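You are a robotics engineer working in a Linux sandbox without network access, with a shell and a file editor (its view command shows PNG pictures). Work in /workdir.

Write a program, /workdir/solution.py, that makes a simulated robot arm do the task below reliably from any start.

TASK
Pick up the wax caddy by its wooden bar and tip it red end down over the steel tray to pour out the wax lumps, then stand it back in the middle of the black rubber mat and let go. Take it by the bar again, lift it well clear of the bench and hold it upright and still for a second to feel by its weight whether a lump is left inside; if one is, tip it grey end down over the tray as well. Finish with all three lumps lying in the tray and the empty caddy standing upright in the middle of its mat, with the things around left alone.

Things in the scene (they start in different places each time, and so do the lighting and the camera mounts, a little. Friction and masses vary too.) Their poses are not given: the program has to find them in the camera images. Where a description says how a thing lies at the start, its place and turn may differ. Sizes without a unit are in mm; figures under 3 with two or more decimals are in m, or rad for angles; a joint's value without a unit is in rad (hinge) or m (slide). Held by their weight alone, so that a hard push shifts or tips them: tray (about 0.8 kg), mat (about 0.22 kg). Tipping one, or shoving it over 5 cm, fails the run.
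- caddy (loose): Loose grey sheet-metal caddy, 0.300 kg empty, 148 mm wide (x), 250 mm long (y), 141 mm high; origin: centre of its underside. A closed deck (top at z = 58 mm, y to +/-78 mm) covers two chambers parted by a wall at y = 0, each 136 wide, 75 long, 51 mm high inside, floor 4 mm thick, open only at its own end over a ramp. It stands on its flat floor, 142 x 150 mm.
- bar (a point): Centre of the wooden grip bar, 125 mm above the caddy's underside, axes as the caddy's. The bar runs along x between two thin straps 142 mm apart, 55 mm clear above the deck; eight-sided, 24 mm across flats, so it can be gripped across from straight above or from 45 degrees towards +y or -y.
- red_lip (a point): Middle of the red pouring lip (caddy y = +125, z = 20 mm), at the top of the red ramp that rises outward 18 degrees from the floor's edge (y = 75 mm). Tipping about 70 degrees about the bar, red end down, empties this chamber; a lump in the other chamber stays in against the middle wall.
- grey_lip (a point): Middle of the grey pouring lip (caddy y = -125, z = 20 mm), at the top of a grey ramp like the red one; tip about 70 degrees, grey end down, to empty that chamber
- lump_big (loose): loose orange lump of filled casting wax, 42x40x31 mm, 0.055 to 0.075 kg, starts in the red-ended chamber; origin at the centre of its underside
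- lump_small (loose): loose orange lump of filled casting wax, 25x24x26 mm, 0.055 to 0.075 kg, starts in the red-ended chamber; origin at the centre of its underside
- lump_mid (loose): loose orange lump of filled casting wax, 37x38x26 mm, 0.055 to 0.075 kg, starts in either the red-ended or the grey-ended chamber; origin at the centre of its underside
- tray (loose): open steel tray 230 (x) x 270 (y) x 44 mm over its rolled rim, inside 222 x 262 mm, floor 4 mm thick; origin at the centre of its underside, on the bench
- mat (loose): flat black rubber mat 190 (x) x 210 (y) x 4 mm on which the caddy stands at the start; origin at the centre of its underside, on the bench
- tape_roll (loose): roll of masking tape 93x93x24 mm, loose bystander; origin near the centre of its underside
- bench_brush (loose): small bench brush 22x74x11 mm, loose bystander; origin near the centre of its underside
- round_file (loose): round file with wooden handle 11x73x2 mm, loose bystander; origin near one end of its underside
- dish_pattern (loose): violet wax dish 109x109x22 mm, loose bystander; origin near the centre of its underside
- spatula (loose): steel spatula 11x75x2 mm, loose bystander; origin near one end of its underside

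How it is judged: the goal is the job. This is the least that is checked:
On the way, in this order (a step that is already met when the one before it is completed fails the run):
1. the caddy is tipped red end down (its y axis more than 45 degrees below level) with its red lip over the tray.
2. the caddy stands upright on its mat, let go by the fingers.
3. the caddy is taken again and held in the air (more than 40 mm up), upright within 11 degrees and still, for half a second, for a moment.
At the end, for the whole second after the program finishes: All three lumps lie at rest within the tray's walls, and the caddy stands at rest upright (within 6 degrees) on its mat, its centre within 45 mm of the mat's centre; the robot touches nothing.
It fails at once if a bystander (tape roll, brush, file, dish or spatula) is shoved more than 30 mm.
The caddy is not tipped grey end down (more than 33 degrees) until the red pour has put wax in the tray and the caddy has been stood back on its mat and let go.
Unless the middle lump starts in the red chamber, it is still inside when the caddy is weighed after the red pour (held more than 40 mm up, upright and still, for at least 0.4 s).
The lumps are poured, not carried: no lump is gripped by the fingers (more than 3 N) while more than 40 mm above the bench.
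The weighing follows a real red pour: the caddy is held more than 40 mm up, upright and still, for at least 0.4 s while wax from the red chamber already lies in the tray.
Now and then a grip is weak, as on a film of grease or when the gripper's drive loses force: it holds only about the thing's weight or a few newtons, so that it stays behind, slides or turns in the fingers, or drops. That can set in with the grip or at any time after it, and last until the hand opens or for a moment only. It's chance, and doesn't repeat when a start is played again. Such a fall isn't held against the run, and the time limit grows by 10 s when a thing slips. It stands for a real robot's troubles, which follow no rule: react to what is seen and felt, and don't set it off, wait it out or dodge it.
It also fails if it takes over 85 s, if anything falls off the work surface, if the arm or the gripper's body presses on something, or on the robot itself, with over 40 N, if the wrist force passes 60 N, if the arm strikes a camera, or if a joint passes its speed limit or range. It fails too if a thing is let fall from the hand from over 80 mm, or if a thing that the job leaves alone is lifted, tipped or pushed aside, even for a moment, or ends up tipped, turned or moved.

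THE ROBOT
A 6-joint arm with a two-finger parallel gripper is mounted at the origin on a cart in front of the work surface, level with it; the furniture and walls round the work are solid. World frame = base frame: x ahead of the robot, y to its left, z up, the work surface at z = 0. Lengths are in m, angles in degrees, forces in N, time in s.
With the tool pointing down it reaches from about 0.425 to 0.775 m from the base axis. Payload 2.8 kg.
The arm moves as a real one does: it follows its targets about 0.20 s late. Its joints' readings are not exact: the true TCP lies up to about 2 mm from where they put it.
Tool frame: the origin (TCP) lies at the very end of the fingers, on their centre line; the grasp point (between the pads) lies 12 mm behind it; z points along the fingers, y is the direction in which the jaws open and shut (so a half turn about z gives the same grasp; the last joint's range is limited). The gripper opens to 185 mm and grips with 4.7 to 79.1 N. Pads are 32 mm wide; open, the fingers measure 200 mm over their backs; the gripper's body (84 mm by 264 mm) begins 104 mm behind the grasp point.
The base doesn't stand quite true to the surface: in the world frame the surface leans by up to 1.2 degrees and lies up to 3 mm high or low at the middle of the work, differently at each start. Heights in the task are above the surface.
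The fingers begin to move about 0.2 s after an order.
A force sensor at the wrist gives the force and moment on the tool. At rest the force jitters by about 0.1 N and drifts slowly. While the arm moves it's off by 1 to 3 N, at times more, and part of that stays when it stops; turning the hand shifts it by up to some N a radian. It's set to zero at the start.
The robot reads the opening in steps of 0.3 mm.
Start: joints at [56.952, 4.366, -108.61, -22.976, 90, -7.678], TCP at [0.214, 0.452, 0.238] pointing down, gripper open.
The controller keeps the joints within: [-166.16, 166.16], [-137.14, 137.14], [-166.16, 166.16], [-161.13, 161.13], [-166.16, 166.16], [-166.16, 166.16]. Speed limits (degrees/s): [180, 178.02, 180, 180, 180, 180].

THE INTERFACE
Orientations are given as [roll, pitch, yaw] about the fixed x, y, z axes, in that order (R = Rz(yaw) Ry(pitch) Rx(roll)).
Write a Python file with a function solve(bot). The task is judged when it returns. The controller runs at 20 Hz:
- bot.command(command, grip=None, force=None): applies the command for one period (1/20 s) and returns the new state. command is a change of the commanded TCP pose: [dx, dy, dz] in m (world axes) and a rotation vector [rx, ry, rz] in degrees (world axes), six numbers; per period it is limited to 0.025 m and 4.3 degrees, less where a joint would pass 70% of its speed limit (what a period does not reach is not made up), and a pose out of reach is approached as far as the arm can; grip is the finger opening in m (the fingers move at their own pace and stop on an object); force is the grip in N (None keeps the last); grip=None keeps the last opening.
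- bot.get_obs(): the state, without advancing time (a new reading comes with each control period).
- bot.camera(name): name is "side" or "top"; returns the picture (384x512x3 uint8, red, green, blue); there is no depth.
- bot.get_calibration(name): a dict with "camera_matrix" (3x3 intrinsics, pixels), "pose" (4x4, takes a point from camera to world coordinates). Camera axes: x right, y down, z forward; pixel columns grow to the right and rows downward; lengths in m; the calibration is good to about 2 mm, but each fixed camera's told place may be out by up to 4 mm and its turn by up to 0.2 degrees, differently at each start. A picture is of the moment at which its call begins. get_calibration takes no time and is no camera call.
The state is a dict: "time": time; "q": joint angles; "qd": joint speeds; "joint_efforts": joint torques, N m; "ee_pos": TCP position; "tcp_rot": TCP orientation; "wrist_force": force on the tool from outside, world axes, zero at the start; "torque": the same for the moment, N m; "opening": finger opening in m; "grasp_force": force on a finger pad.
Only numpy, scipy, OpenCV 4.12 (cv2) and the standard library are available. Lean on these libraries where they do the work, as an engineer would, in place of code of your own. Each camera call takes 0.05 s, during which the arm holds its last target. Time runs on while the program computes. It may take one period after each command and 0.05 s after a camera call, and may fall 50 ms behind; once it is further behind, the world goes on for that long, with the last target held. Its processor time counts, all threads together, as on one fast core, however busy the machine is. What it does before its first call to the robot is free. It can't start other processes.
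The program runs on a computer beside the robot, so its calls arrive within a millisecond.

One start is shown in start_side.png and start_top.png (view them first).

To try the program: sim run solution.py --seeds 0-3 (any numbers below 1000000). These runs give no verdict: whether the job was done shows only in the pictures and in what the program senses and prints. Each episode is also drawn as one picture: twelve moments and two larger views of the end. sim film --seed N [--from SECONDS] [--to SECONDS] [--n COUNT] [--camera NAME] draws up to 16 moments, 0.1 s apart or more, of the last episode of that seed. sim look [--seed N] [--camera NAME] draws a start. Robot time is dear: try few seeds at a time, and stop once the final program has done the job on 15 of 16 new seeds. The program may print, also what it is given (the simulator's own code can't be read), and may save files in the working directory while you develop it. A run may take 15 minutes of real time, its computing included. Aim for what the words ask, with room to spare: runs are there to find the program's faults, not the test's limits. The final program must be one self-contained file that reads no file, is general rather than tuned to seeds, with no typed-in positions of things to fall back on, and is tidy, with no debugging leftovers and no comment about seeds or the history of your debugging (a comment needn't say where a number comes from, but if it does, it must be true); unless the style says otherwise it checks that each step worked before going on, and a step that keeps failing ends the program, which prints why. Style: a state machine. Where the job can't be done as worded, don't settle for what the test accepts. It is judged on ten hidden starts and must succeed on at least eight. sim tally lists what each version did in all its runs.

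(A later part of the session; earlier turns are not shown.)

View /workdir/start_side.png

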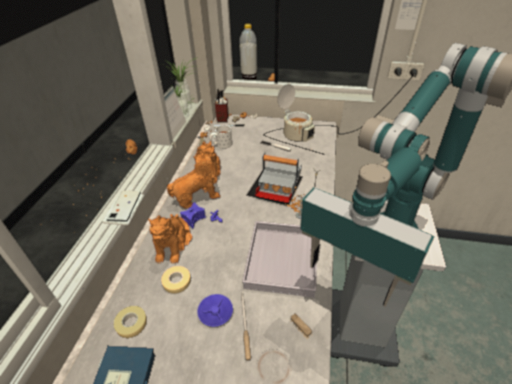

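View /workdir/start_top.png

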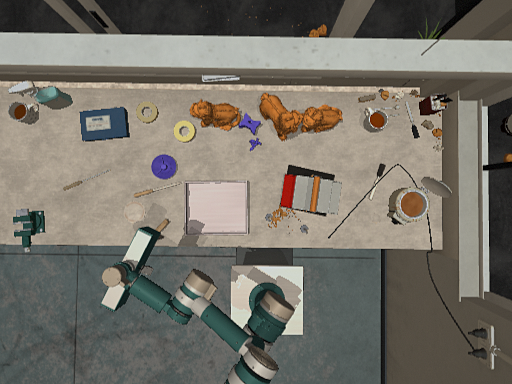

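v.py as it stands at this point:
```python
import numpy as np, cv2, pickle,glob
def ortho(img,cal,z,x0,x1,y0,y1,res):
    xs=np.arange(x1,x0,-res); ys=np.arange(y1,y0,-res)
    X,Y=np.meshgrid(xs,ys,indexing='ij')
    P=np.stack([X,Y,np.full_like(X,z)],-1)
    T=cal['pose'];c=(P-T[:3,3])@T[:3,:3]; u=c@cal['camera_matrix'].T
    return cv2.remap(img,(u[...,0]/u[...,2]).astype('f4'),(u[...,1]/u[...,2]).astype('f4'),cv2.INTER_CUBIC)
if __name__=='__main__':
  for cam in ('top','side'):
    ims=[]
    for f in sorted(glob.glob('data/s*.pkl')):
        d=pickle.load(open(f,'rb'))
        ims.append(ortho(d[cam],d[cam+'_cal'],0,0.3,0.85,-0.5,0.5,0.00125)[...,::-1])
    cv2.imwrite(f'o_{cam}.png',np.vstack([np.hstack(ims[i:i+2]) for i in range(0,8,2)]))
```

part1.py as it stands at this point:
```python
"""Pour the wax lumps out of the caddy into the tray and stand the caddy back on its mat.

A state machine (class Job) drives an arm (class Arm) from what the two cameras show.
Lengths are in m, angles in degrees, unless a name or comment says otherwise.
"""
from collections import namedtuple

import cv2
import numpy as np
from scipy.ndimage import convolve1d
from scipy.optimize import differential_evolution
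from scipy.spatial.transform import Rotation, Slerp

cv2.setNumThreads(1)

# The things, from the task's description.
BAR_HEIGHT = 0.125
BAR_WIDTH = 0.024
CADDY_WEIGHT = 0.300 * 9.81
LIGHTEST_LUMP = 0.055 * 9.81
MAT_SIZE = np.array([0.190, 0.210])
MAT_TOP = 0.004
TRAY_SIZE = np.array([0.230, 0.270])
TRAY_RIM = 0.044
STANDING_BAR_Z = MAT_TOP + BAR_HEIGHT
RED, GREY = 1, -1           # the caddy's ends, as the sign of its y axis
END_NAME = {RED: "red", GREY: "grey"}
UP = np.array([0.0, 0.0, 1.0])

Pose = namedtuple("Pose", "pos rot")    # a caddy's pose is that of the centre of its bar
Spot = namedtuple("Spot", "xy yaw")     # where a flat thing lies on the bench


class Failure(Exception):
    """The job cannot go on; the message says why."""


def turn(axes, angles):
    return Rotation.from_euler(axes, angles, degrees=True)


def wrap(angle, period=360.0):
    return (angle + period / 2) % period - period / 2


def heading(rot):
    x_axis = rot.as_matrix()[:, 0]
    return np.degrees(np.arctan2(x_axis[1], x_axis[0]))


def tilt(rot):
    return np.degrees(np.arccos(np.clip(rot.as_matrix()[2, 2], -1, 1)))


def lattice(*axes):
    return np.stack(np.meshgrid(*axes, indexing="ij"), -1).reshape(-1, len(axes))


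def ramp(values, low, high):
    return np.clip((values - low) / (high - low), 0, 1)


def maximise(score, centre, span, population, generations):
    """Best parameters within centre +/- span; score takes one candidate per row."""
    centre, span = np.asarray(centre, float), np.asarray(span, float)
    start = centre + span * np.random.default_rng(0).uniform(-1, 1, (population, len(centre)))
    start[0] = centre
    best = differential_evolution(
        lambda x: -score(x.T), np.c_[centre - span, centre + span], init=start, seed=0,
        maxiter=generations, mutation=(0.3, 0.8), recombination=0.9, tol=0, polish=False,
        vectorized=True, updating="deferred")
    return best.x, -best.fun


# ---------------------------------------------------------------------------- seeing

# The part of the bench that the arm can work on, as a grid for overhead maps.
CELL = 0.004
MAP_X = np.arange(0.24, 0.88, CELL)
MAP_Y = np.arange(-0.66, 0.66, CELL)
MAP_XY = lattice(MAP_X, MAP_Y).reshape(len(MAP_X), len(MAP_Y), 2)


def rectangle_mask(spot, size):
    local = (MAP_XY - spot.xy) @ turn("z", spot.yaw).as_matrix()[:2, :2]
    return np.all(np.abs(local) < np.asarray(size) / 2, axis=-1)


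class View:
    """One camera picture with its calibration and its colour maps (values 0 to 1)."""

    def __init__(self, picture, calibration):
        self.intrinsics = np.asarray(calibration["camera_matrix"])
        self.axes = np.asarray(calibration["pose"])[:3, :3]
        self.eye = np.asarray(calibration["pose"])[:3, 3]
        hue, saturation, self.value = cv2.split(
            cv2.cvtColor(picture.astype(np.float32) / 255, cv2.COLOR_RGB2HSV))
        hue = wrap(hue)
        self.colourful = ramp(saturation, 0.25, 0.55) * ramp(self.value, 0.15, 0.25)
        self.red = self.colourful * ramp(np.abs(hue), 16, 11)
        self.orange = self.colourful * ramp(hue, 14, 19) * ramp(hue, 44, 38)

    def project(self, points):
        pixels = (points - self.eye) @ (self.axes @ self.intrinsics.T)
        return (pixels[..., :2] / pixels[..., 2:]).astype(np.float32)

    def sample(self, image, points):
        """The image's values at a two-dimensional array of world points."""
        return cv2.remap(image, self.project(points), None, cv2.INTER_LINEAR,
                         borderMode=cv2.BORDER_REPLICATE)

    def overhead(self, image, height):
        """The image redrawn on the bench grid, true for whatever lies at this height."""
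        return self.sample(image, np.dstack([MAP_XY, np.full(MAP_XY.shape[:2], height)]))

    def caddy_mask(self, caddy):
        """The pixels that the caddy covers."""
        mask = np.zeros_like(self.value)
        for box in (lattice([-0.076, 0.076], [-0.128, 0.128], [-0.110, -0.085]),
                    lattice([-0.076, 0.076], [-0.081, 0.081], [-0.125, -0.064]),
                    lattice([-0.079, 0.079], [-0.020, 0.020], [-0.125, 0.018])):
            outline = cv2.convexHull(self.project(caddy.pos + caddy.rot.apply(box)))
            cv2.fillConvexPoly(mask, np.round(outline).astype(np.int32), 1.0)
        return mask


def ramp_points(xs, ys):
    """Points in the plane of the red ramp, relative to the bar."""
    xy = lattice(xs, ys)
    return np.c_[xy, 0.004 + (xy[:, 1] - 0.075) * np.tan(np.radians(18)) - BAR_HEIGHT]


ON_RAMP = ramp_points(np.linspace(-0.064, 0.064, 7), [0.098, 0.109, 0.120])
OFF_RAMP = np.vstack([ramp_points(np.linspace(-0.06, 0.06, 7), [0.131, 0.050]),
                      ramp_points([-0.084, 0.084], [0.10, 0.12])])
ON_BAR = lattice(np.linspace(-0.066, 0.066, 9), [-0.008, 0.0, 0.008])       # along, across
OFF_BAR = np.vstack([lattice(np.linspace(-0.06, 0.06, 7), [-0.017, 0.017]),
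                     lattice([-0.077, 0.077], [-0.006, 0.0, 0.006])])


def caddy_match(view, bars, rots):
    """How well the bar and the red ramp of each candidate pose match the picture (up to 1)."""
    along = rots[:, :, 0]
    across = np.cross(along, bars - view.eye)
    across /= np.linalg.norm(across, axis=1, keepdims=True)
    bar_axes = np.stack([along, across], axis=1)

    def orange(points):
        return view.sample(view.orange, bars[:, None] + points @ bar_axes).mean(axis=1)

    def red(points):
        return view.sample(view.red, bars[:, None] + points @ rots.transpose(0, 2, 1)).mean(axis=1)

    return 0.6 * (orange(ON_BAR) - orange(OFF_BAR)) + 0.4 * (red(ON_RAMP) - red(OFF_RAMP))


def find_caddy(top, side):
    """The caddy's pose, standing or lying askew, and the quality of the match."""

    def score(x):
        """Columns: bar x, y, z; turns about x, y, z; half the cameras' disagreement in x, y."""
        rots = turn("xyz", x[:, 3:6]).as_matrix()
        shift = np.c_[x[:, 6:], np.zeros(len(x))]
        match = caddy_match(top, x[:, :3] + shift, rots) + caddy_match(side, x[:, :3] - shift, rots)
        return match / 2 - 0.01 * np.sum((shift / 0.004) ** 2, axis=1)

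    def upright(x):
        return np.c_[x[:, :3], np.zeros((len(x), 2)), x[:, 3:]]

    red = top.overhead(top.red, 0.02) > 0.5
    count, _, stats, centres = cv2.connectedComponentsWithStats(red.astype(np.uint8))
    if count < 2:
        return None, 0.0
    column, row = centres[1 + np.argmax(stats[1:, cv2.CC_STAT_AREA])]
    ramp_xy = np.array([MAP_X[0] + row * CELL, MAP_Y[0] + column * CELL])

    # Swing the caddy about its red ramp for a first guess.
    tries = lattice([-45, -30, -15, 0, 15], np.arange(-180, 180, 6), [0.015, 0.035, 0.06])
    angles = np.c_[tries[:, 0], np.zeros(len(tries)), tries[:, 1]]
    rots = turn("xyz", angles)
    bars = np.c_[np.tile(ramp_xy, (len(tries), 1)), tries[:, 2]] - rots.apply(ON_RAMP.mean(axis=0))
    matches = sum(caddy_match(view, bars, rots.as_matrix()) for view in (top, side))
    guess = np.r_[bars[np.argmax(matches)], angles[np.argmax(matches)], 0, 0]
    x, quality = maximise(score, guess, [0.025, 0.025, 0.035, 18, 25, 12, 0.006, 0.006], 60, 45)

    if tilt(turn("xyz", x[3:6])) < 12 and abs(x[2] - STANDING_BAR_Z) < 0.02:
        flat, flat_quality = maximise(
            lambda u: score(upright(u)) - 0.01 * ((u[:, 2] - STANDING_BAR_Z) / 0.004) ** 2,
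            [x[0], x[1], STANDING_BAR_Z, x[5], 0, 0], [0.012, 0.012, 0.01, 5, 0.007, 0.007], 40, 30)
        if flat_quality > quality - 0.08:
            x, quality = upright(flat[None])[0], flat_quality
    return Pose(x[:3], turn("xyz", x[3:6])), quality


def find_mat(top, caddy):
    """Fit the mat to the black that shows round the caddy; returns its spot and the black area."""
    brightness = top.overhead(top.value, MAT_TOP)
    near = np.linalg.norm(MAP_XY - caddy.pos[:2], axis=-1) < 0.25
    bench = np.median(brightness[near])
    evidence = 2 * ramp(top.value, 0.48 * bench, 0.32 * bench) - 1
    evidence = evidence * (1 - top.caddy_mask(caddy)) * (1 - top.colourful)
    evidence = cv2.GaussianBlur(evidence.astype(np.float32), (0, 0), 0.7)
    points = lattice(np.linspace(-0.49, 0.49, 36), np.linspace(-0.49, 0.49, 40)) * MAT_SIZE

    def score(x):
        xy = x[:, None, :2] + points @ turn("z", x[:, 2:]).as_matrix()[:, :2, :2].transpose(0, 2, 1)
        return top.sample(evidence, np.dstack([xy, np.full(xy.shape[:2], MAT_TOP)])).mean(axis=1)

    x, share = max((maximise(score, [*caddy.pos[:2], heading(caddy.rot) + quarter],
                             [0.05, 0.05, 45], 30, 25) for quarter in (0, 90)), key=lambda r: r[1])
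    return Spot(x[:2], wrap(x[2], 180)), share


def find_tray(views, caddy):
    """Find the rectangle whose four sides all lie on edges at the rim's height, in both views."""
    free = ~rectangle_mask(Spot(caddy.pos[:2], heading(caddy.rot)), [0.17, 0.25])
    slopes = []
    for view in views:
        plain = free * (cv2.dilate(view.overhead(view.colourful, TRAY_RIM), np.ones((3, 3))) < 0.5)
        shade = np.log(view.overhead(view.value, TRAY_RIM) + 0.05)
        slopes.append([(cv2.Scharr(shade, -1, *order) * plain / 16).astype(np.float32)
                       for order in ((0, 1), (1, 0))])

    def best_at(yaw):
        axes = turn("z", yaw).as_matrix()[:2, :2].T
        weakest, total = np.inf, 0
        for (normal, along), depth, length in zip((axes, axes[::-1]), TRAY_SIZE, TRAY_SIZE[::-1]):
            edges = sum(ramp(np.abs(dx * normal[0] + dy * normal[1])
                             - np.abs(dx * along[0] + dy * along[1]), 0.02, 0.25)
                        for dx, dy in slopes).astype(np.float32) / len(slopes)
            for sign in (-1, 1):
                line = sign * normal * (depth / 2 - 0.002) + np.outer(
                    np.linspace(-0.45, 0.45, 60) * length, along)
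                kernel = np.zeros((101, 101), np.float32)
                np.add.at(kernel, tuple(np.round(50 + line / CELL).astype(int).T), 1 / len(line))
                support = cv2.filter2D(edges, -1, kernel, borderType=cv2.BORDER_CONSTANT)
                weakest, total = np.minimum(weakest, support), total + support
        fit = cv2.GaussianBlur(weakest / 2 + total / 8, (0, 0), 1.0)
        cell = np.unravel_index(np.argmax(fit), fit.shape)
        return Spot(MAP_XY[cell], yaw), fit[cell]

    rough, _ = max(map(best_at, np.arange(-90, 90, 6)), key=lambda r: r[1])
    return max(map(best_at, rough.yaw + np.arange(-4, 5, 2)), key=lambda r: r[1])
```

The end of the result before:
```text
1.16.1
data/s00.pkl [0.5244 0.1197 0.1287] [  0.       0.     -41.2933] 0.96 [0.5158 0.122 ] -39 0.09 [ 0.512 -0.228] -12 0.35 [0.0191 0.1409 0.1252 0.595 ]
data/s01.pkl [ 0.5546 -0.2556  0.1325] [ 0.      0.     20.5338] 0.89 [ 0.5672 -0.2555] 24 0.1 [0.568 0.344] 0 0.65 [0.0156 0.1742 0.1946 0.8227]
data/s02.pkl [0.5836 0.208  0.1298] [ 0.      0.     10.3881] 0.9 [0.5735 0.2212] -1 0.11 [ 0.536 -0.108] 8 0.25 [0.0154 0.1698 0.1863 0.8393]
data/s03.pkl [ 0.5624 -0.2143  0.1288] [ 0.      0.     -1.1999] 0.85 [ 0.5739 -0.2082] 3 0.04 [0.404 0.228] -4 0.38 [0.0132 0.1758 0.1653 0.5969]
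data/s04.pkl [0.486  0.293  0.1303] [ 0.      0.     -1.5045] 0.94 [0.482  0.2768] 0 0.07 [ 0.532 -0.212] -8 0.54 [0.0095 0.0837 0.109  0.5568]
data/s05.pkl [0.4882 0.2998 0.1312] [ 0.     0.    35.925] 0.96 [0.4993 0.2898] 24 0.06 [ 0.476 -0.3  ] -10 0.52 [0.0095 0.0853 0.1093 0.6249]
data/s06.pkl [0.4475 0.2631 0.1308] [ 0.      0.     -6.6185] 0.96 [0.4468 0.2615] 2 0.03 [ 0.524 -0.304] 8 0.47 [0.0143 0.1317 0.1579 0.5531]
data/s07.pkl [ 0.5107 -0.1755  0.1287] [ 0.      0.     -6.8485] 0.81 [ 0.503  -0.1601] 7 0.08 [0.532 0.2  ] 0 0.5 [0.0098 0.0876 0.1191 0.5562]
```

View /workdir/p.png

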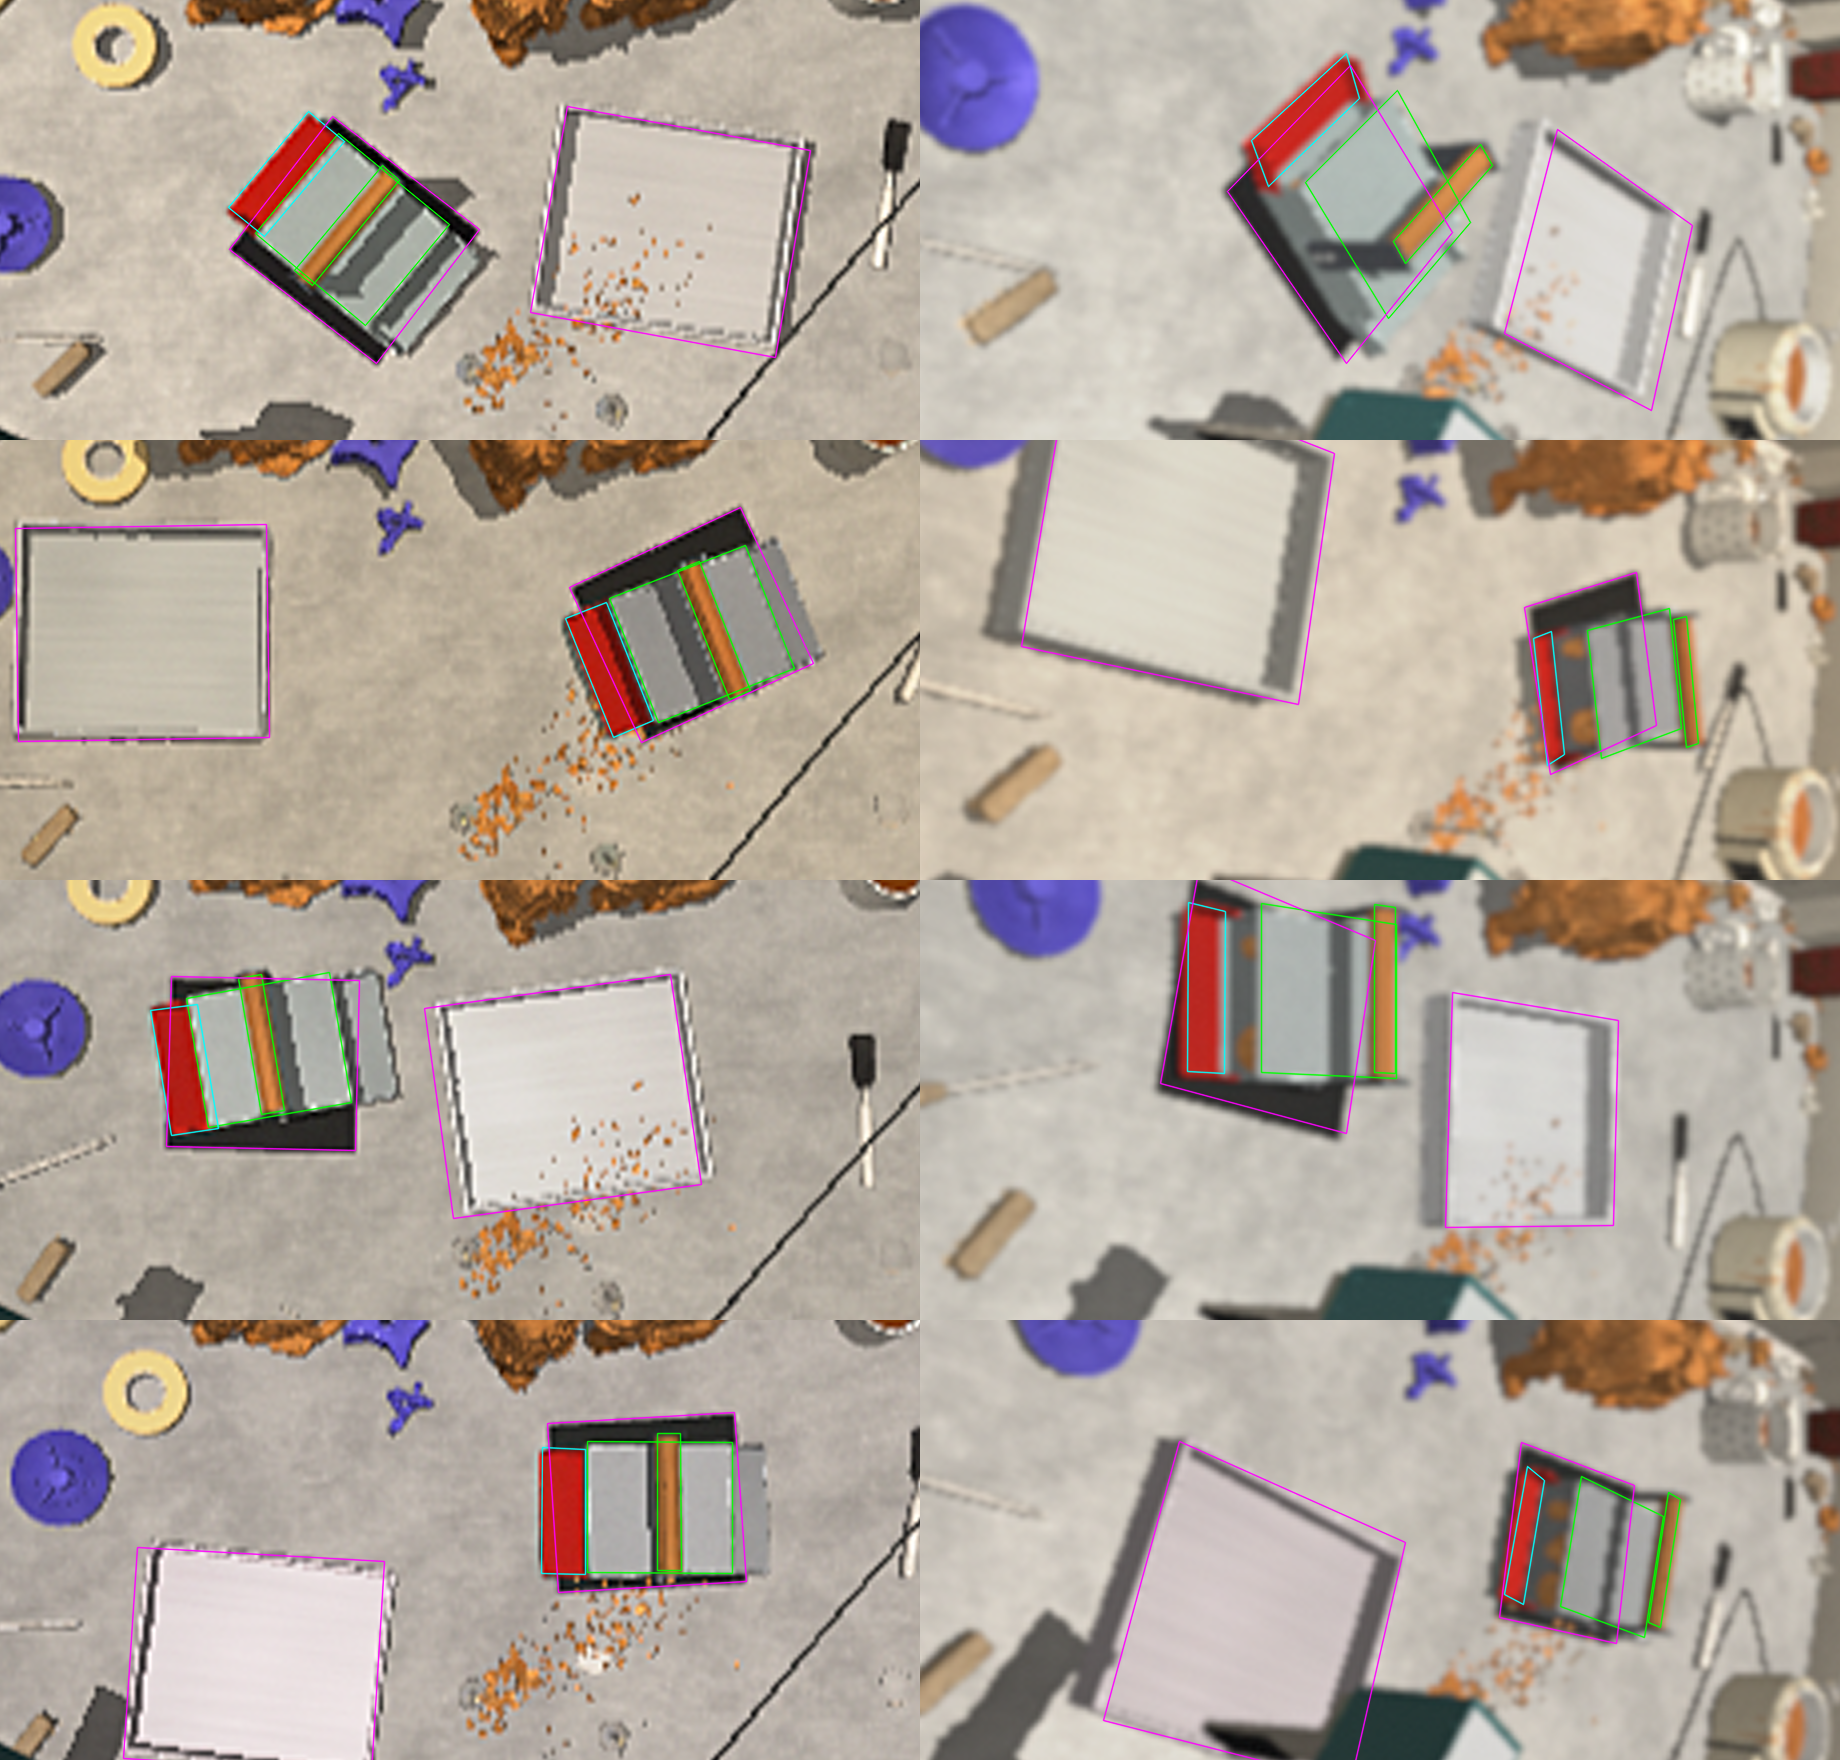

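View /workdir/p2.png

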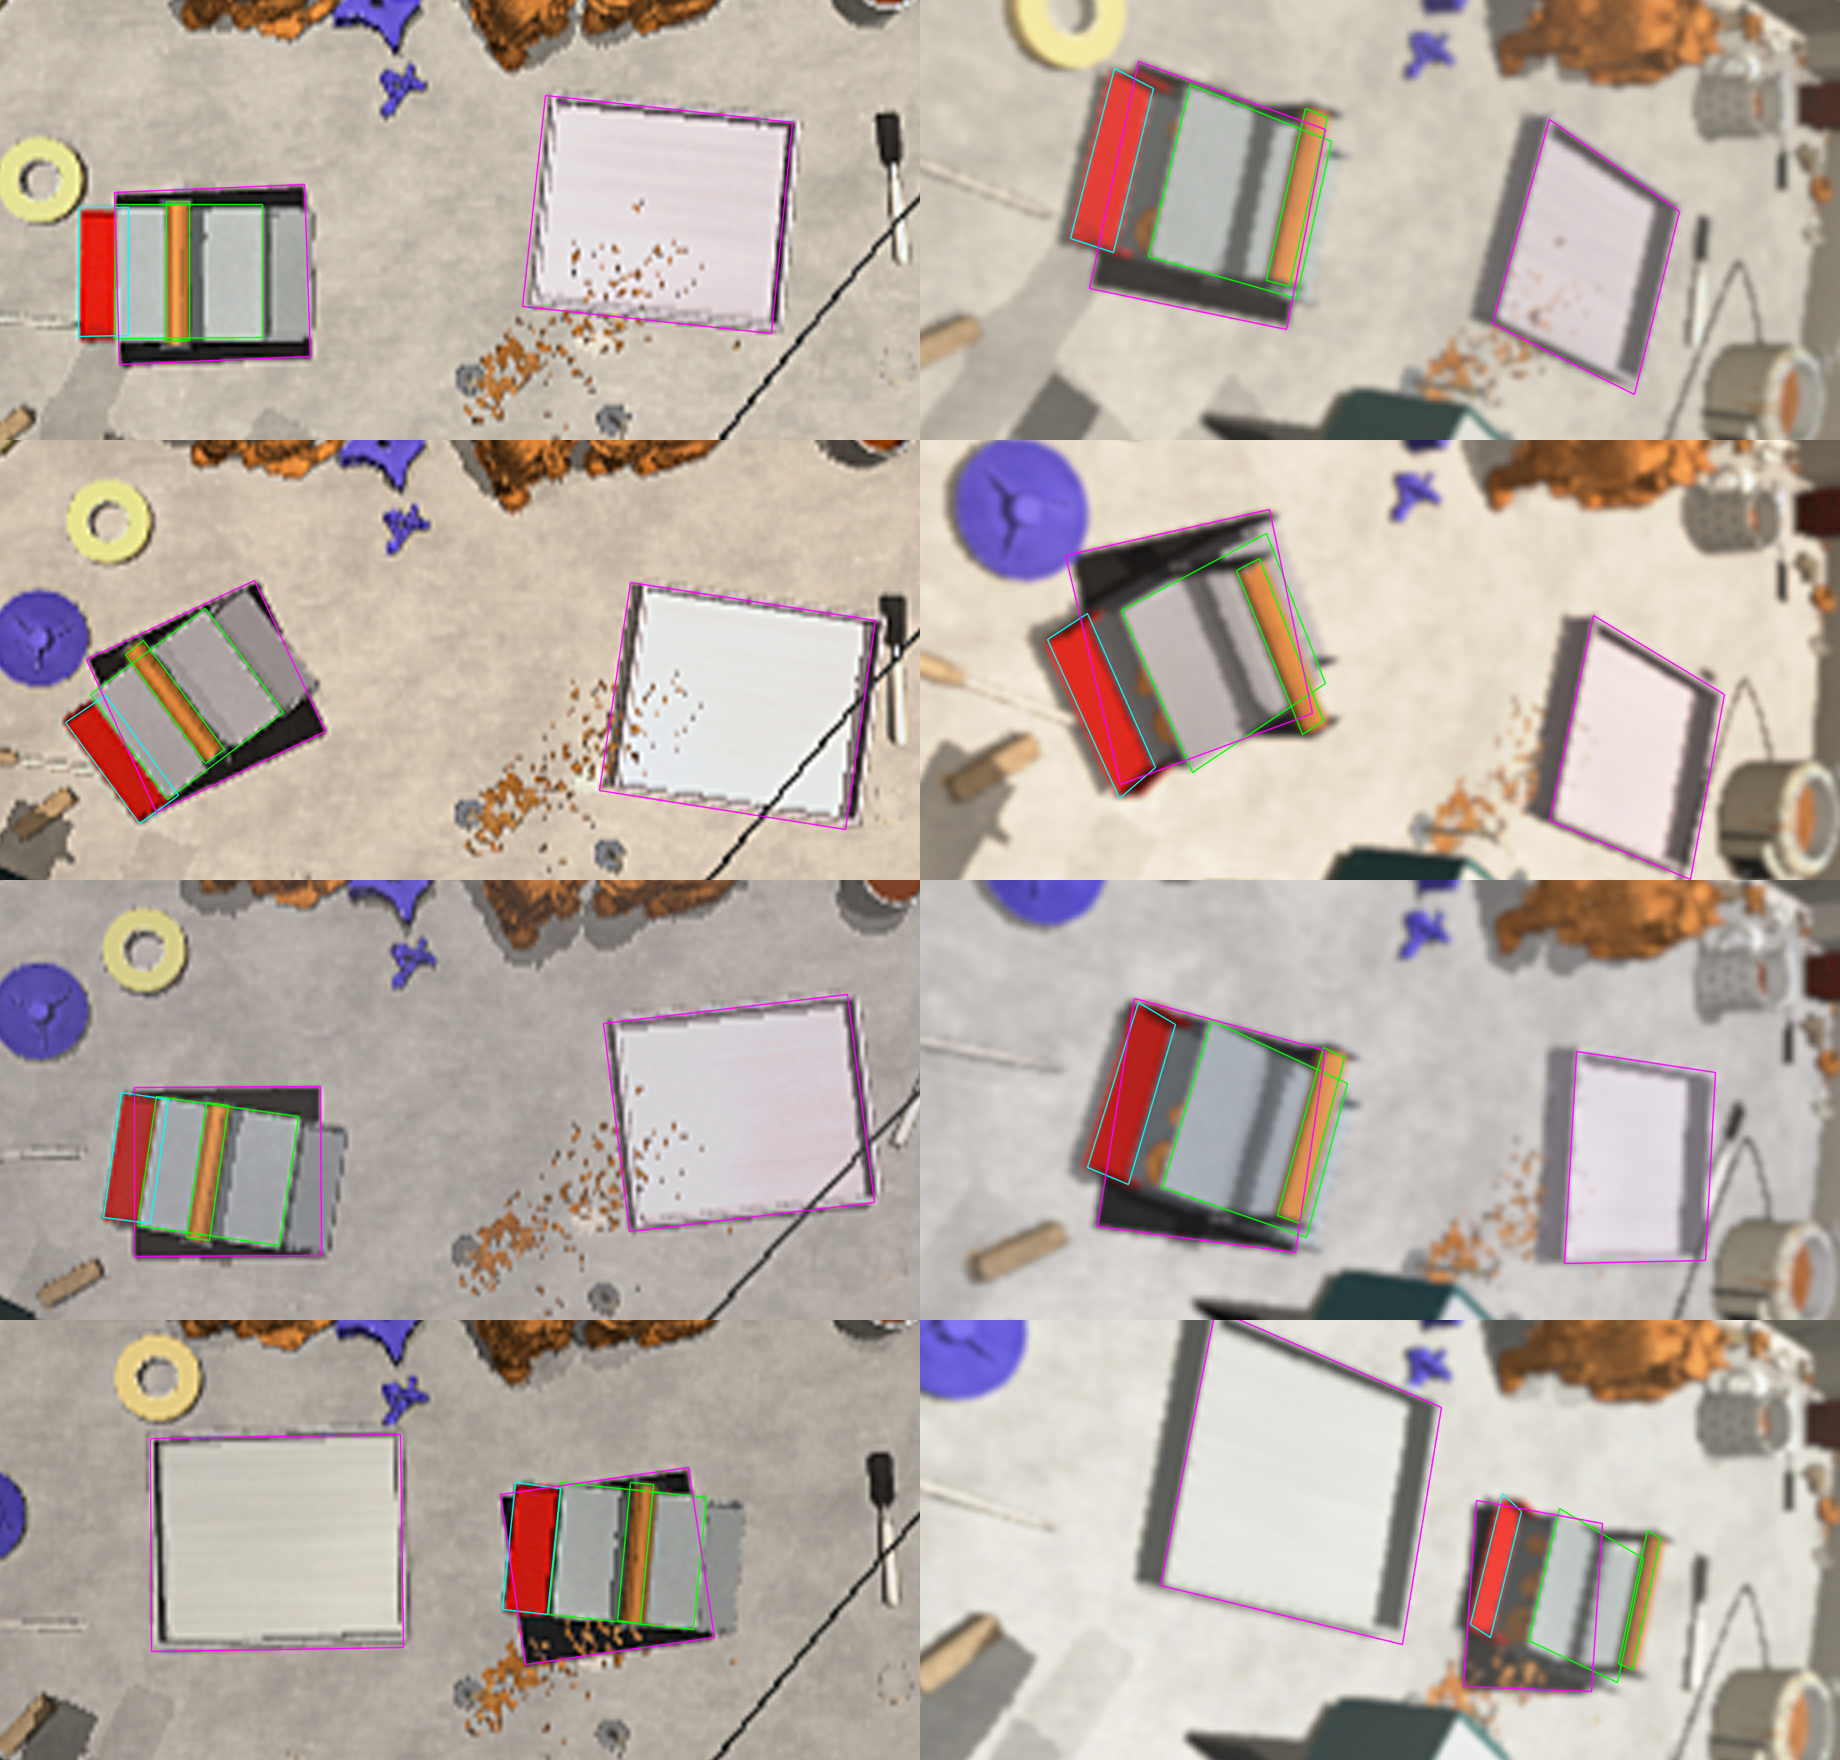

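```bash
cd /workdir; sed -i 's/ramp(top.value, 0.48 \* bench, 0.32 \* bench)/ramp(top.value, 0.52 * bench, 0.36 * bench)/' part1.py
cat >> part1.py <<'E'


def blobs(mask, size):
    """The mask without its specks and thin lines."""
    return cv2.morphologyEx(mask.astype(np.uint8), cv2.MORPH_OPEN, np.ones((size, size))) > 0


def distance_map(mask):
    return CELL * cv2.distanceTransform((~mask).astype(np.uint8), cv2.DIST_L2, 5)


def look_up(grid, xy):
    cells = np.round((xy - MAP_XY[0, 0]) / CELL).astype(int)
    return grid[tuple(np.moveaxis(np.clip(cells, 0, np.array(grid.shape) - 1), -1, 0))]


class Bench:
    """The mat, the tray and the things to keep clear of, from the first pair of pictures."""

    def __init__(self, top, side, caddy):
        self.mat, black_share = find_mat(top, caddy)
        if black_share < 0.01:
            raise Failure("the mat cannot be seen under the caddy")
        self.tray, quality = find_tray((top, side), caddy)
        if quality < 0.12:
            raise Failure("the tray cannot be seen")
        around = 1 - top.caddy_mask(caddy)
        clutter = blobs(top.overhead(top.colourful * around, 0.02) > 0.3, 5)
        self.orange_before = top.overhead(top.orange * around, 0.02) > 0.3
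        self.to_clutter = distance_map(clutter | rectangle_mask(self.tray, TRAY_SIZE))
        # The large orange things are figures, tall enough for the hand to meet them.
        self.to_figures = distance_map(blobs(top.overhead(top.orange * around, 0.10) > 0.3, 9))

    def new_wax(self, top, caddy):
        """Areas of orange that was not there at the start: (in the tray, outside it)."""
        orange = top.overhead(top.orange * (1 - top.caddy_mask(caddy)), 0.02) > 0.5
        fresh = blobs(orange, 4)
        inside = rectangle_mask(self.tray, TRAY_SIZE + 0.02)
        old = cv2.dilate(self.orange_before.astype(np.uint8), np.ones((3, 3))) > 0
        return np.sum(fresh & inside) * CELL ** 2, np.sum(blobs(fresh & ~inside & ~old, 4)) * CELL ** 2
E
cat > part2.py <<'E'


# ---------------------------------------------------------------------------- the arm

PERIOD = 0.05
GRIP_DEPTH = 0.017          # a hand pose is that of the point this far behind the fingertips
OPEN = 0.075

# Link lengths, fitted to the robot's joint and TCP readings.
SHOULDER_HEIGHT, SIDE_OFFSET = 0.2636, 0.0668
UPPER_ARM, FOREARM, WRIST_LINK, HAND_LENGTH = 0.3639, 0.2775, 0.2123, 0.2796
# The joint ranges that plans keep to: inside the limits, and away from the singular poses.
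JOINT_LOW = np.array([-150, -60, -140, -105, 22, -158])
JOINT_HIGH = np.array([150, 85, -18, 105, 158, 158])


def joint_angles(points, rots):
    """Inverse kinematics of hand poses, on the branch in which the arm starts."""
    axes = rots.as_matrix()
    wrist = points - (HAND_LENGTH - GRIP_DEPTH) * axes[:, :, 2]
    radius = np.maximum(np.hypot(wrist[:, 0], wrist[:, 1]), SIDE_OFFSET)
    q1 = np.arctan2(wrist[:, 1], wrist[:, 0]) - np.arcsin(SIDE_OFFSET / radius)
    outward = np.c_[np.cos(q1), np.sin(q1), np.zeros_like(q1)]
    sideways = np.cross(UP, outward)
    link = np.cross(axes[:, :, 2], sideways)
    link /= np.linalg.norm(link, axis=1, keepdims=True) + 1e-12
    joint4 = wrist - WRIST_LINK * link - SHOULDER_HEIGHT * UP
    ahead, above = np.sum(joint4 * outward, axis=1), joint4[:, 2]
    bend = np.arccos(np.clip((ahead ** 2 + above ** 2 - UPPER_ARM ** 2 - FOREARM ** 2)
                             / (2 * UPPER_ARM * FOREARM), -1, 1))
    q2 = np.arctan2(ahead, above) - np.arctan2(FOREARM * np.sin(bend),
                                               UPPER_ARM + FOREARM * np.cos(bend))
    q4 = np.arctan2(np.sum(link * outward, axis=1), link[:, 2]) - q2 - bend
    q5 = np.arccos(np.clip(-np.sum(sideways * axes[:, :, 2], axis=1), -1, 1))
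    q6 = np.arctan2(-np.sum(link * axes[:, :, 1], axis=1), np.sum(link * axes[:, :, 0], axis=1))
    return wrap(np.degrees(np.c_[q1, q2, -bend, q4, q5, q6]))


def interpolate(path, steps):
    """Points and rotations along a list of poses; a step of 1.5 is midway from pose 1 to pose 2."""
    knots = np.arange(len(path))
    points = np.column_stack([np.interp(steps, knots, axis) for axis in np.array([p.pos for p in path]).T])
    return points, Slerp(knots, Rotation.concatenate([p.rot for p in path]))(steps)


def subdivide(path, parts=8):
    return np.linspace(0, len(path) - 1, parts * (len(path) - 1) + 1)


def shifted(pose, offset):
    return Pose(pose.pos + offset, pose.rot)


def raised_to(pose, height):
    return Pose(np.r_[pose.pos[:2], max(height, pose.pos[2])], pose.rot)


class Arm:
    """Smooth Cartesian moves and averaged readings on top of the 20 Hz interface."""

    def __init__(self, bot):
        self.bot = bot
        self.obs = bot.get_obs()
        self.target = self.pose()
        self.watch = None       # called after every period; may raise to cut a move short

    def pose(self):
        rot = turn("xyz", self.obs["tcp_rot"])
        return Pose(self.obs["ee_pos"] - rot.apply(GRIP_DEPTH * UP), rot)

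    def step(self, target=None, grip=None, force=None):
        target = target or self.target
        tip, old_tip = (p.pos + p.rot.apply(GRIP_DEPTH * UP) for p in (target, self.target))
        swing = (target.rot * self.target.rot.inv()).as_rotvec(degrees=True)
        self.obs = self.bot.command(np.r_[tip - old_tip, swing], grip=grip, force=force)
        self.target = target
        if self.watch:
            self.watch()

    def hold(self, seconds):
        """Stay still; returns the mean force and moment at the wrist."""
        readings = []
        for _ in range(round(seconds / PERIOD)):
            self.step()
            readings.append(np.r_[self.obs["wrist_force"], self.obs["torque"]])
        return np.mean(readings, axis=0)

    def move(self, *poses, speed=0.35, spin=60.0, blend=0.55):
        """Pass through the poses with rounded corners and no joint faster than 90 degrees/s."""
        path = [self.target, *poses]
        steps = subdivide(path)
        points, rots = interpolate(path, steps)
        durations = np.max([np.linalg.norm(np.diff(points, axis=0), axis=1) / speed,
                            np.degrees((rots[1:] * rots[:-1].inv()).magnitude()) / spin,
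                            np.abs(wrap(np.diff(joint_angles(points, rots), axis=0))).max(axis=1) / 90,
                            np.full(len(steps) - 1, 1e-6)], axis=0)
        times = np.r_[0, np.cumsum(durations)]
        ticks = np.arange(-blend / 2, times[-1] + blend / 2 + PERIOD, PERIOD)
        points, rots = interpolate(path, np.interp(ticks, times, steps))
        quats = rots.as_quat()
        quats[1:] *= np.cumprod(np.sign(np.sum(quats[1:] * quats[:-1], axis=1)))[:, None]
        window = np.hanning(2 * int(blend / 2 / PERIOD) + 3)[1:-1]
        for row in convolve1d(np.c_[points, quats], window / window.sum(), axis=0, mode="nearest"):
            self.step(Pose(row[:3], Rotation.from_quat(row[3:])))

    def settle(self):
        """Let the arm catch up with its target, and make up what the controller left out."""
        for _ in range(3):
            self.hold(0.3)
            goal, actual = self.target, self.pose()
            if (np.linalg.norm(goal.pos - actual.pos) < 0.003
                    and np.degrees((goal.rot * actual.rot.inv()).magnitude()) < 1):
                return
            self.hold(0.3)
            self.target = self.pose()
            self.move(goal, speed=0.1)
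        raise Failure("the arm does not reach its target")

    def open_fingers(self):
        self.step(grip=OPEN)
        for _ in range(40):
            self.step()
            if self.obs["opening"] > OPEN - 0.01:
                return
        raise Failure("the fingers do not open")

    def views(self):
        return [View(self.bot.camera(name), self.bot.get_calibration(name)) for name in ("top", "side")]


# ---------------------------------------------------------------------------- planning

CARRY_Z = 0.222             # height of the bar when carrying and tipping: the lips clear the rim
TRAVEL_Z = 0.27             # height of the empty hand when it passes over the caddy
POUR_ANGLE = 70
HAND_BODY = lattice([-0.042, 0.042], [-0.132, 0.0, 0.132], [-0.10, -0.18])
CADDY_OUTLINE = lattice([-0.072, -0.036, 0.0, 0.036, 0.072], np.linspace(-0.125, 0.125, 9), [0.0])

# A hold is how the hand sits on the bar: it leans towards the grey end by `lean` degrees,
# and `flip` is 0 or 180 about the fingers' axis.
Hold = namedtuple("Hold", "lean flip")
Plan = namedtuple("Plan", "hold pour_yaw stand")


def hand_pose(caddy, hold):
    return Pose(caddy.pos, caddy.rot * turn("XZ", [180 + hold.lean, hold.flip]))


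def caddy_pose(hand, hold):
    return Pose(hand.pos, hand.rot * turn("XZ", [180 + hold.lean, hold.flip]).inv())


def approach_path(hand):
    """From above the caddy, down to the line of the fingers and along it to the bar."""
    ready = shifted(hand, hand.rot.apply(-0.06 * UP))
    return [raised_to(ready, max(TRAVEL_Z, hand.pos[2] + 0.12)), ready, hand]


def lift_path(caddy):
    """Straight up until the whole caddy is above the tray's rim, then level."""
    lowest = min(caddy.rot.apply(CADDY_OUTLINE - BAR_HEIGHT * UP)[:, 2])
    clear = raised_to(caddy, CARRY_Z - BAR_HEIGHT - lowest)
    return [clear, Pose(np.r_[caddy.pos[:2], CARRY_Z], turn("z", heading(caddy.rot)))]


def pour_pose(tray, yaw, end, angle):
    """The caddy tipped about its bar, placed so that the lumps land mid-tray."""
    level = turn("z", yaw)
    return Pose(np.r_[tray.xy, CARRY_Z] + level.apply([0, -0.010 * end, 0]),
                level * turn("x", -end * angle))


def strain(bench, path):
    """Near 0 for a comfortable path of the hand, rising near limits, infinite if impossible."""
    points, rots = interpolate(path, subdivide(path, 5))
    joints = joint_angles(points, rots)
    margin = np.min(np.minimum(joints - JOINT_LOW, JOINT_HIGH - joints))
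    body = points[:, None] + HAND_BODY @ rots.as_matrix().transpose(0, 2, 1)
    if margin < 0 or np.abs(np.diff(joints, axis=0)).max() > 90 or body[..., 2].min() < 0.065:
        return np.inf
    gap = np.min(look_up(bench.to_figures, body[..., :2]) + np.maximum(body[..., 2] - 0.22, 0))
    return ramp(margin, 25, 0) ** 2 + 4 * ramp(gap, 0.035, 0.0)


def carry_strain(bench, hold, caddies):
    return strain(bench, [hand_pose(caddy, hold) for caddy in caddies])


def standing_places(bench, yaw_near, bar_z):
    """Poses for the caddy in the middle of the mat, each with a cost for crowding its neighbours."""
    square = yaw_near + wrap(bench.mat.yaw - yaw_near, 180)
    offsets = lattice(*2 * [np.linspace(-0.012, 0.012, 7)])
    places = []
    for skew in (0, -10, 10, -20, 20, -32, 32):
        rot = turn("z", square + skew)
        outlines = bench.mat.xy + offsets[:, None] + rot.apply(CADDY_OUTLINE)[:, :2]
        gaps = look_up(bench.to_clutter, outlines).min(axis=1)
        costs = (4 * ramp(gaps, 0.022, 0.0) ** 2 + np.sum((offsets / 0.018) ** 2, axis=1)
                 + (skew / 25) ** 2)
        best = np.argmin(costs)
        places.append((costs[best], Pose(np.r_[bench.mat.xy + offsets[best], bar_z], rot)))
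    return places


def best_stand(bench, hold, start, bar_z, next_end):
    """Where to stand the caddy so that the hand can let go, and take it again for next_end."""
    options = []
    for cost, stand in standing_places(bench, heading(start.rot), bar_z):
        above = hand_pose(raised_to(stand, CARRY_Z), hold)
        cost += strain(bench, [hand_pose(start, hold), above, *approach_path(hand_pose(stand, hold))[::-1]])
        if next_end:
            cost += min(8, strain(bench, approach_path(hand_pose(stand, Hold(45 * next_end, hold.flip)))))
        options.append((cost, stand))
    return min(options, key=lambda option: option[0])


def best_pour(bench, hold, start, end):
    """The caddy's yaw over the tray, as nearly square to the tray as is comfortable."""
    square = heading(start.rot) + wrap(bench.tray.yaw - heading(start.rot), 180)
    return min((carry_strain(bench, hold, [start] + [pour_pose(bench.tray, square + skew, end, angle)
                                                     for angle in (0, POUR_ANGLE)])
                + (skew / 40) ** 2, square + skew) for skew in (0, -15, 15, -30, 30, -50, 50))


def make_plan(bench, caddy, end, next_end, bar_z):
    """Choose a hold for pouring at `end`; failing that (or if end is None), one for a plain carry.

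    Leaning away from the end that goes down keeps the hand within 45 degrees of upright.
    """
    lifted = lift_path(caddy)

    def pick_strain(hold):
        return strain(bench, approach_path(hand_pose(caddy, hold)) + [hand_pose(p, hold) for p in lifted])

    for flip in (0, 180) if end else ():
        hold = Hold(45 * end, flip)
        if pick_strain(hold) < 2.5:
            pour_cost, yaw = best_pour(bench, hold, lifted[-1], end)
            stand_cost, stand = best_stand(bench, hold, pour_pose(bench.tray, yaw, end, 0), bar_z, next_end)
            if np.isfinite(pour_cost + stand_cost):
                return Plan(hold, yaw, stand)

    def carry_cost(hold):
        off_vertical = 180 - tilt(hand_pose(caddy, hold).rot)
        return pick_strain(hold) + off_vertical / 90 + hold.flip / 360

    for cost, hold in sorted((carry_cost(h), h) for h in (Hold(*v) for v in lattice([0, 45, -45], [0, 180]))):
        stand_cost, stand = best_stand(bench, hold, lifted[-1], bar_z, end or next_end)
        if np.isfinite(cost + stand_cost):
            return Plan(hold, None, stand)
    raise Failure("the arm cannot reach the caddy's bar as it lies")
E
cat part1.py part2.py > lib.py; cat > tplan.py <<'E'
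import pickle,glob,time
from lib import *
np.set_printoptions(precision=3,suppress=True,linewidth=160)
log=pickle.load(open('probe.pkl','rb'))[0]
r=turn('xyz',[l['tcp_rot'] for l in log]);p=np.array([l['ee_pos'] for l in log])-r.apply(GRIP_DEPTH*UP)
print(np.abs(joint_angles(p,r)-[l['q'] for l in log]).max())
for f in sorted(glob.glob('data/s*.pkl')):
    d=pickle.load(open(f,'rb'));V=[View(d[n],d[n+'_cal']) for n in('top','side')]
    c,q=find_caddy(*V);b=Bench(*V,c);t=time.process_time()
    pl=make_plan(b,c,RED,GREY,.129);t=time.process_time()-t;p2=make_plan(b,pl.stand,GREY,None,.129)
    print(f,round(t,2),c.pos,round(heading(c.rot)),b.mat.xy,round(b.mat.yaw),b.tray,'fig',look_up(b.to_figures,c.pos[:2]))
    for P,cc,e in((pl,c,1),(p2,pl.stand,-1)):
        print('   ',P.hold,P.pour_yaw,P.stand.pos[:2]-b.mat.xy,round(heading(P.stand.rot)),strain(b,approach_path(hand_pose(cc,P.hold))),'gap',look_up(b.to_clutter,P.stand.pos[:2]+P.stand.rot.apply(CADDY_OUTLINE)[:,:2]).min(), best_pour(b,P.hold,lift_path(cc)[-1],e)[0])
cv2.imwrite('p.png',np.hstack([np.clip(b.to_figures*2000,0,255),np.clip(b.to_clutter*2000,0,255)])[::-1,::-1].repeat(2,0).repeat(2,1))
rng=np.random.default_rng(0);n=0
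for i in range(150):
    s=rng.choice([-1,1]);xy=np.array([rng.uniform(.44,.62),s*rng.uniform(.1,.33)]);yaw=rng.uniform(-42,42)
    b.mat=Spot(xy,yaw+rng.uniform(-12,12));b.tray=Spot(np.array([rng.uniform(.4,.6),-s*rng.uniform(.1,.35)]),rng.uniform(-12,12));b.to_clutter[:]=1
    c=Pose(np.r_[xy,.129],turn('z',yaw))
    try:
        pl=make_plan(b,c,RED,GREY,.129);p2=make_plan(b,pl.stand,GREY,None,.129)
        if pl.pour_yaw is None or p2.pour_yaw is None: print(xy,round(yaw),b.tray.xy,pl.pour_yaw,p2.pour_yaw,heading(pl.stand.rot), make_plan(b,pl.stand,RED,GREY,.129).pour_yaw if pl.pour_yaw is None else make_plan(b,p2.stand,GREY,None,.129).pour_yaw)
    except Failure as e: print(xy,yaw,e)
E
OMP_NUM_THREADS=1 python3 tplan.py
```

```text
0.01480518125539021
data/s00.pkl 0.01 [0.524 0.12  0.129] -41 [0.515 0.121] -39 Spot(xy=array([ 0.512, -0.228]), yaw=np.int64(-12)) fig 0.22066358
    Hold(lean=np.int64(0), flip=np.int64(0)) None [0. 0.] -19 0.003135472889480665 gap 0.059962794 0.7507080049688236
    Hold(lean=-45, flip=0) -11.999999999999993 [0. 0.] -29 0.0 gap 0.06715039 0.0063080453595772525
data/s01.pkl 0.01 [ 0.555 -0.256  0.133] 21 [ 0.567 -0.255] 24 Spot(xy=array([0.568, 0.344]), yaw=np.int64(0)) fig 0.18230079
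    Hold(lean=np.int64(0), flip=np.int64(0)) None [0. 0.] -8 0.0 gap 0.080000006 1.3383132130249977
    Hold(lean=-45, flip=0) 15.000000000000004 [0. 0.] 4 0.006339717096369786 gap 0.090375185 0.14679336072611016
data/s02.pkl 0.01 [0.584 0.208 0.13 ] 10 [0.573 0.221] -1 Spot(xy=array([ 0.536, -0.108]), yaw=np.int64(8)) fig 0.15278761
    Hold(lean=45, flip=0) 7.9999999999999964 [0. 0.] 9 0.00011150837884636501 gap 0.0375628 0.0002111961587460248
    Hold(lean=-45, flip=0) 7.999999999999998 [0. 0.] 9 0.0 gap 0.0375628 0.05863699395287628
data/s03.pkl 0.01 [ 0.562 -0.214  0.129] -1 [ 0.574 -0.208] 2 Spot(xy=array([0.404, 0.228]), yaw=np.int64(-4)) fig 0.16800001
    Hold(lean=45, flip=0) 10.999999999999996 [0. 0.] -8 0.19348998939541862 gap 0.047937997 0.3318383266731628
    Hold(lean=-45, flip=0) 10.999999999999995 [0. 0.] 2 0.006390838285726322 gap 0.0655752 0.3290015748610201
data/s04.pkl 0.01 [0.486 0.293 0.13 ] -2 [0.482 0.277] 1 Spot(xy=array([ 0.532, -0.212]), yaw=np.int64(-8)) fig 0.26132715
    Hold(lean=45, flip=0) -7.999999999999995 [0. 0.] 11 0.40235402741348797 gap 0.13517518 0.1830139203947487
    Hold(lean=-45, flip=0) -7.9999999999999964 [0. 0.] 1 0.0 gap 0.14146358 0.0063708791685562205
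data/s05.pkl 0.01 [0.488 0.3   0.131] 36 [0.499 0.29 ] 24 Spot(xy=array([ 0.476, -0.3  ]), yaw=np.int64(-10)) fig 0.26290235
    Hold(lean=45, flip=0) -10.0 [0. 0.] 34 0.0 gap 0.0336 0.0
    Hold(lean=-45, flip=0) -25.0 [0. 0.] 34 0.0032265260238923963 gap 0.0336 0.14812968830096443
data/s06.pkl 0.01 [0.447 0.263 0.131] -7 [0.447 0.262] 2 Spot(xy=array([ 0.524, -0.304]), yaw=np.int64(8)) fig 0.299814
    Hold(lean=np.int64(0), flip=np.int64(0)) None [0. 0.] 12 0.040532118605697914 gap 0.09666359 1.9102208959494449
    Hold(lean=-45, flip=0) -7.000000000000005 [0. 0.] 2 0.0 gap 0.08477519 0.17718031848025764
data/s07.pkl 0.01 [ 0.511 -0.176  0.129] -7 [ 0.503 -0.16 ] 7 Spot(xy=array([0.532, 0.2  ]), yaw=np.int64(0)) fig 0.22368997
    Hold(lean=45, flip=0) 5.329070518200751e-15 [0. 0.] -3 0.0 gap 0.072000004 0.0041185073290502215
    Hold(lean=-45, flip=0) 3.9968028886505635e-15 [0. 0.] -3 0.2055138946332574 gap 0.072000004 0.0492921414604258
[0.489 0.109] -41 [ 0.583 -0.252] None 5.5079174636159625 -13.093192874797017 -9.492082536384038
[0.451 0.177] -29 [ 0.559 -0.158] None -10.751488774454167 1.4316200187493635 -10.751488774454167
[ 0.552 -0.329] 38 [0.552 0.224] None None 36.7523520381906 None
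[ 0.581 -0.195] 20 [0.586 0.129] None 5.496362809831429 -7.235950897992747 5.496362809831429
[0.614 0.103] 31 [ 0.591 -0.137] None 11.343091531750915 10.094448542220633 11.343091531750915
[ 0.52  -0.314] -39 [0.523 0.107] 5.261274547841758 None -43.02895156441403 5.2612745478417615
[ 0.587 -0.244] 39 [0.511 0.248] None None 35.4282278527855 None
[ 0.466 -0.193] 34 [0.565 0.204] None None 13.470158105269855 7.915295646674462
[ 0.489 -0.299] 32 [0.469 0.349] None None 32.28675864301343 None
[ 0.473 -0.302] 26 [0.592 0.331] None 20.95796407924209 -1.7344808249422388 None
[0.541 0.233] -26 [ 0.505 -0.122] None None -15.06856511034434 11.56662463504094
[ 0.441 -0.278] 40 [0.464 0.147] None None 10.33120064227505 None
[ 0.604 -0.276] 35 [0.415 0.118] None None 25.944884866562077 None
[ 0.452 -0.292] -10 [0.599 0.295] None 14.652843330710105 -34.11446369641903 -0.34715666928989464
[ 0.598 -0.12 ] 18 [0.56  0.181] None 7.119340385905307 4.446886549688248 7.119340385905307
[ 0.593 -0.132] 17 [0.596 0.311] None 13.178555650656307 4.824478739882352 -1.8214443493436931
[ 0.493 -0.277] 6 [0.478 0.118] None -0.5719928827921095 -35.81019430540273 -0.5719928827921095
[0.476 0.218] -40 [ 0.577 -0.297] None None -48.06205695631972 None
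[0.48  0.228] -41 [ 0.543 -0.262] None 2.6721284226048283 -3.8678446639464426 2.6721284226048283
[0.517 0.191] -25 [ 0.419 -0.101] None -19.249900712064523 -4.508157498795548 -19.249900712064523
[0.488 0.291] -27 [ 0.592 -0.279] None None -5.385373975119832 -3.467808595716333
[0.46  0.244] -7 [ 0.539 -0.246] None 5.589265844609161 5.513128583107077 5.589265844609161
[0.523 0.166] -23 [ 0.539 -0.149] None -3.6759020013333057 -8.064009174073014 11.324097998666694
[ 0.533 -0.292] 13 [0.587 0.21 ] None 6.56534947942318 -13.237302649308344 6.56534947942318
[ 0.551 -0.175] 18 [0.6   0.294] None 7.935154590522217 7.876590095458397 7.935154590522217
[0.487 0.135] -25 [ 0.502 -0.149] None -8.281325496274048 -6.884112490701608 6.718674503725952
[ 0.509 -0.241] 14 [0.417 0.245] None 5.662166397551416 -2.3654469548610995 20.662166397551417
[0.568 0.153] -30 [ 0.534 -0.207] None -8.717585164374892 -13.945080861518756 -8.717585164374892
[ 0.617 -0.199] 28 [0.544 0.2  ] None -0.02377660824397143 -3.32650753943765 -0.02377660824397143
[ 0.534 -0.32 ] 18 [0.588 0.301] None None 28.08558429712694 None
[ 0.533 -0.191] 24 [0.546 0.242] None 11.477954736469144 3.5211019145986455 11.477954736469144
[ 0.476 -0.108] 41 [0.425 0.312] 9.195124842038616 None 38.52816429290619 None
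[ 0.456 -0.31 ] 23 [0.459 0.249] None -3.4618160584465656 -4.204497483487039 None
[0.573 0.236] -25 [ 0.403 -0.128] None None -11.966964947073452 -23.131012389440357
[ 0.442 -0.314] -22 [0.475 0.335] None -3.5563361004470835 -37.385922529648695 11.443663899552917
[ 0.518 -0.169] 40 [0.417 0.264] None None 16.76115634116468 20.19851809717143
[ 0.519 -0.303] 6 [0.45  0.306] None 3.460812432078596 -15.463828507028756 None
[ 0.474 -0.304] 32 [0.541 0.213] None None 33.31012132764584 None
[ 0.533 -0.304] -11 [0.501 0.121] None -1.224432304497693 -12.986924156629522 None
[ 0.539 -0.312] -14 [0.553 0.238] None None -39.38537265135076 -7.829070750540218
[ 0.563 -0.262] 15 [0.416 0.126] None 8.528427846290732 -10.393280210843947 8.528427846290732
[ 0.512 -0.213] 14 [0.409 0.341] None 0.544245585789989 1.3263397029978226 15.544245585789989
[ 0.536 -0.289] 5 [0.528 0.143] None 7.767699240399061 -13.626075875338323 7.767699240399061
[0.502 0.229] -40 [ 0.571 -0.12 ] None -2.800334482852037 -6.688444340339927 -2.800334482852037
[0.47  0.187] -41 [ 0.499 -0.209] None -12.556926824725174 -1.0410453605621441 2.443073175274826
[0.492 0.162] -38 [ 0.413 -0.11 ] None -13.734466506951186 -11.448908302579433 -13.734466506951186
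[ 0.5   -0.257] 8 [0.491 0.127] None -4.889857079055776 1.5110996390068403 -4.889857079055776
[0.46  0.277] -40 [ 0.574 -0.188] None None -46.6326420221873 None
[ 0.584 -0.191] 30 [0.425 0.313] None 7.589920906125503 -2.9349416250862213 22.589920906125503
[ 0.467 -0.184] 30 [0.467 0.185] None None 19.397814691742326 7.791460853615234
[0.522 0.318] -16 [ 0.457 -0.292] None None 0.38034057579020875 -11.57764856454468
[ 0.487 -0.3  ] -15 [0.421 0.242] None 5.3038688146411985 -35.30552339806662 5.3038688146411985
[ 0.465 -0.284] -22 [0.52  0.137] None -10.732398630148808 -32.04144688942514 -10.732398630148808
[ 0.511 -0.299] 20 [0.417 0.143] None -0.13007605278776246 -6.67821996379853 None
[ WARN:0@7.770] global loadsave.cpp:1063 imwrite_ Unsupported depth image for selected encoder is fallbacked to CV_8U.
```

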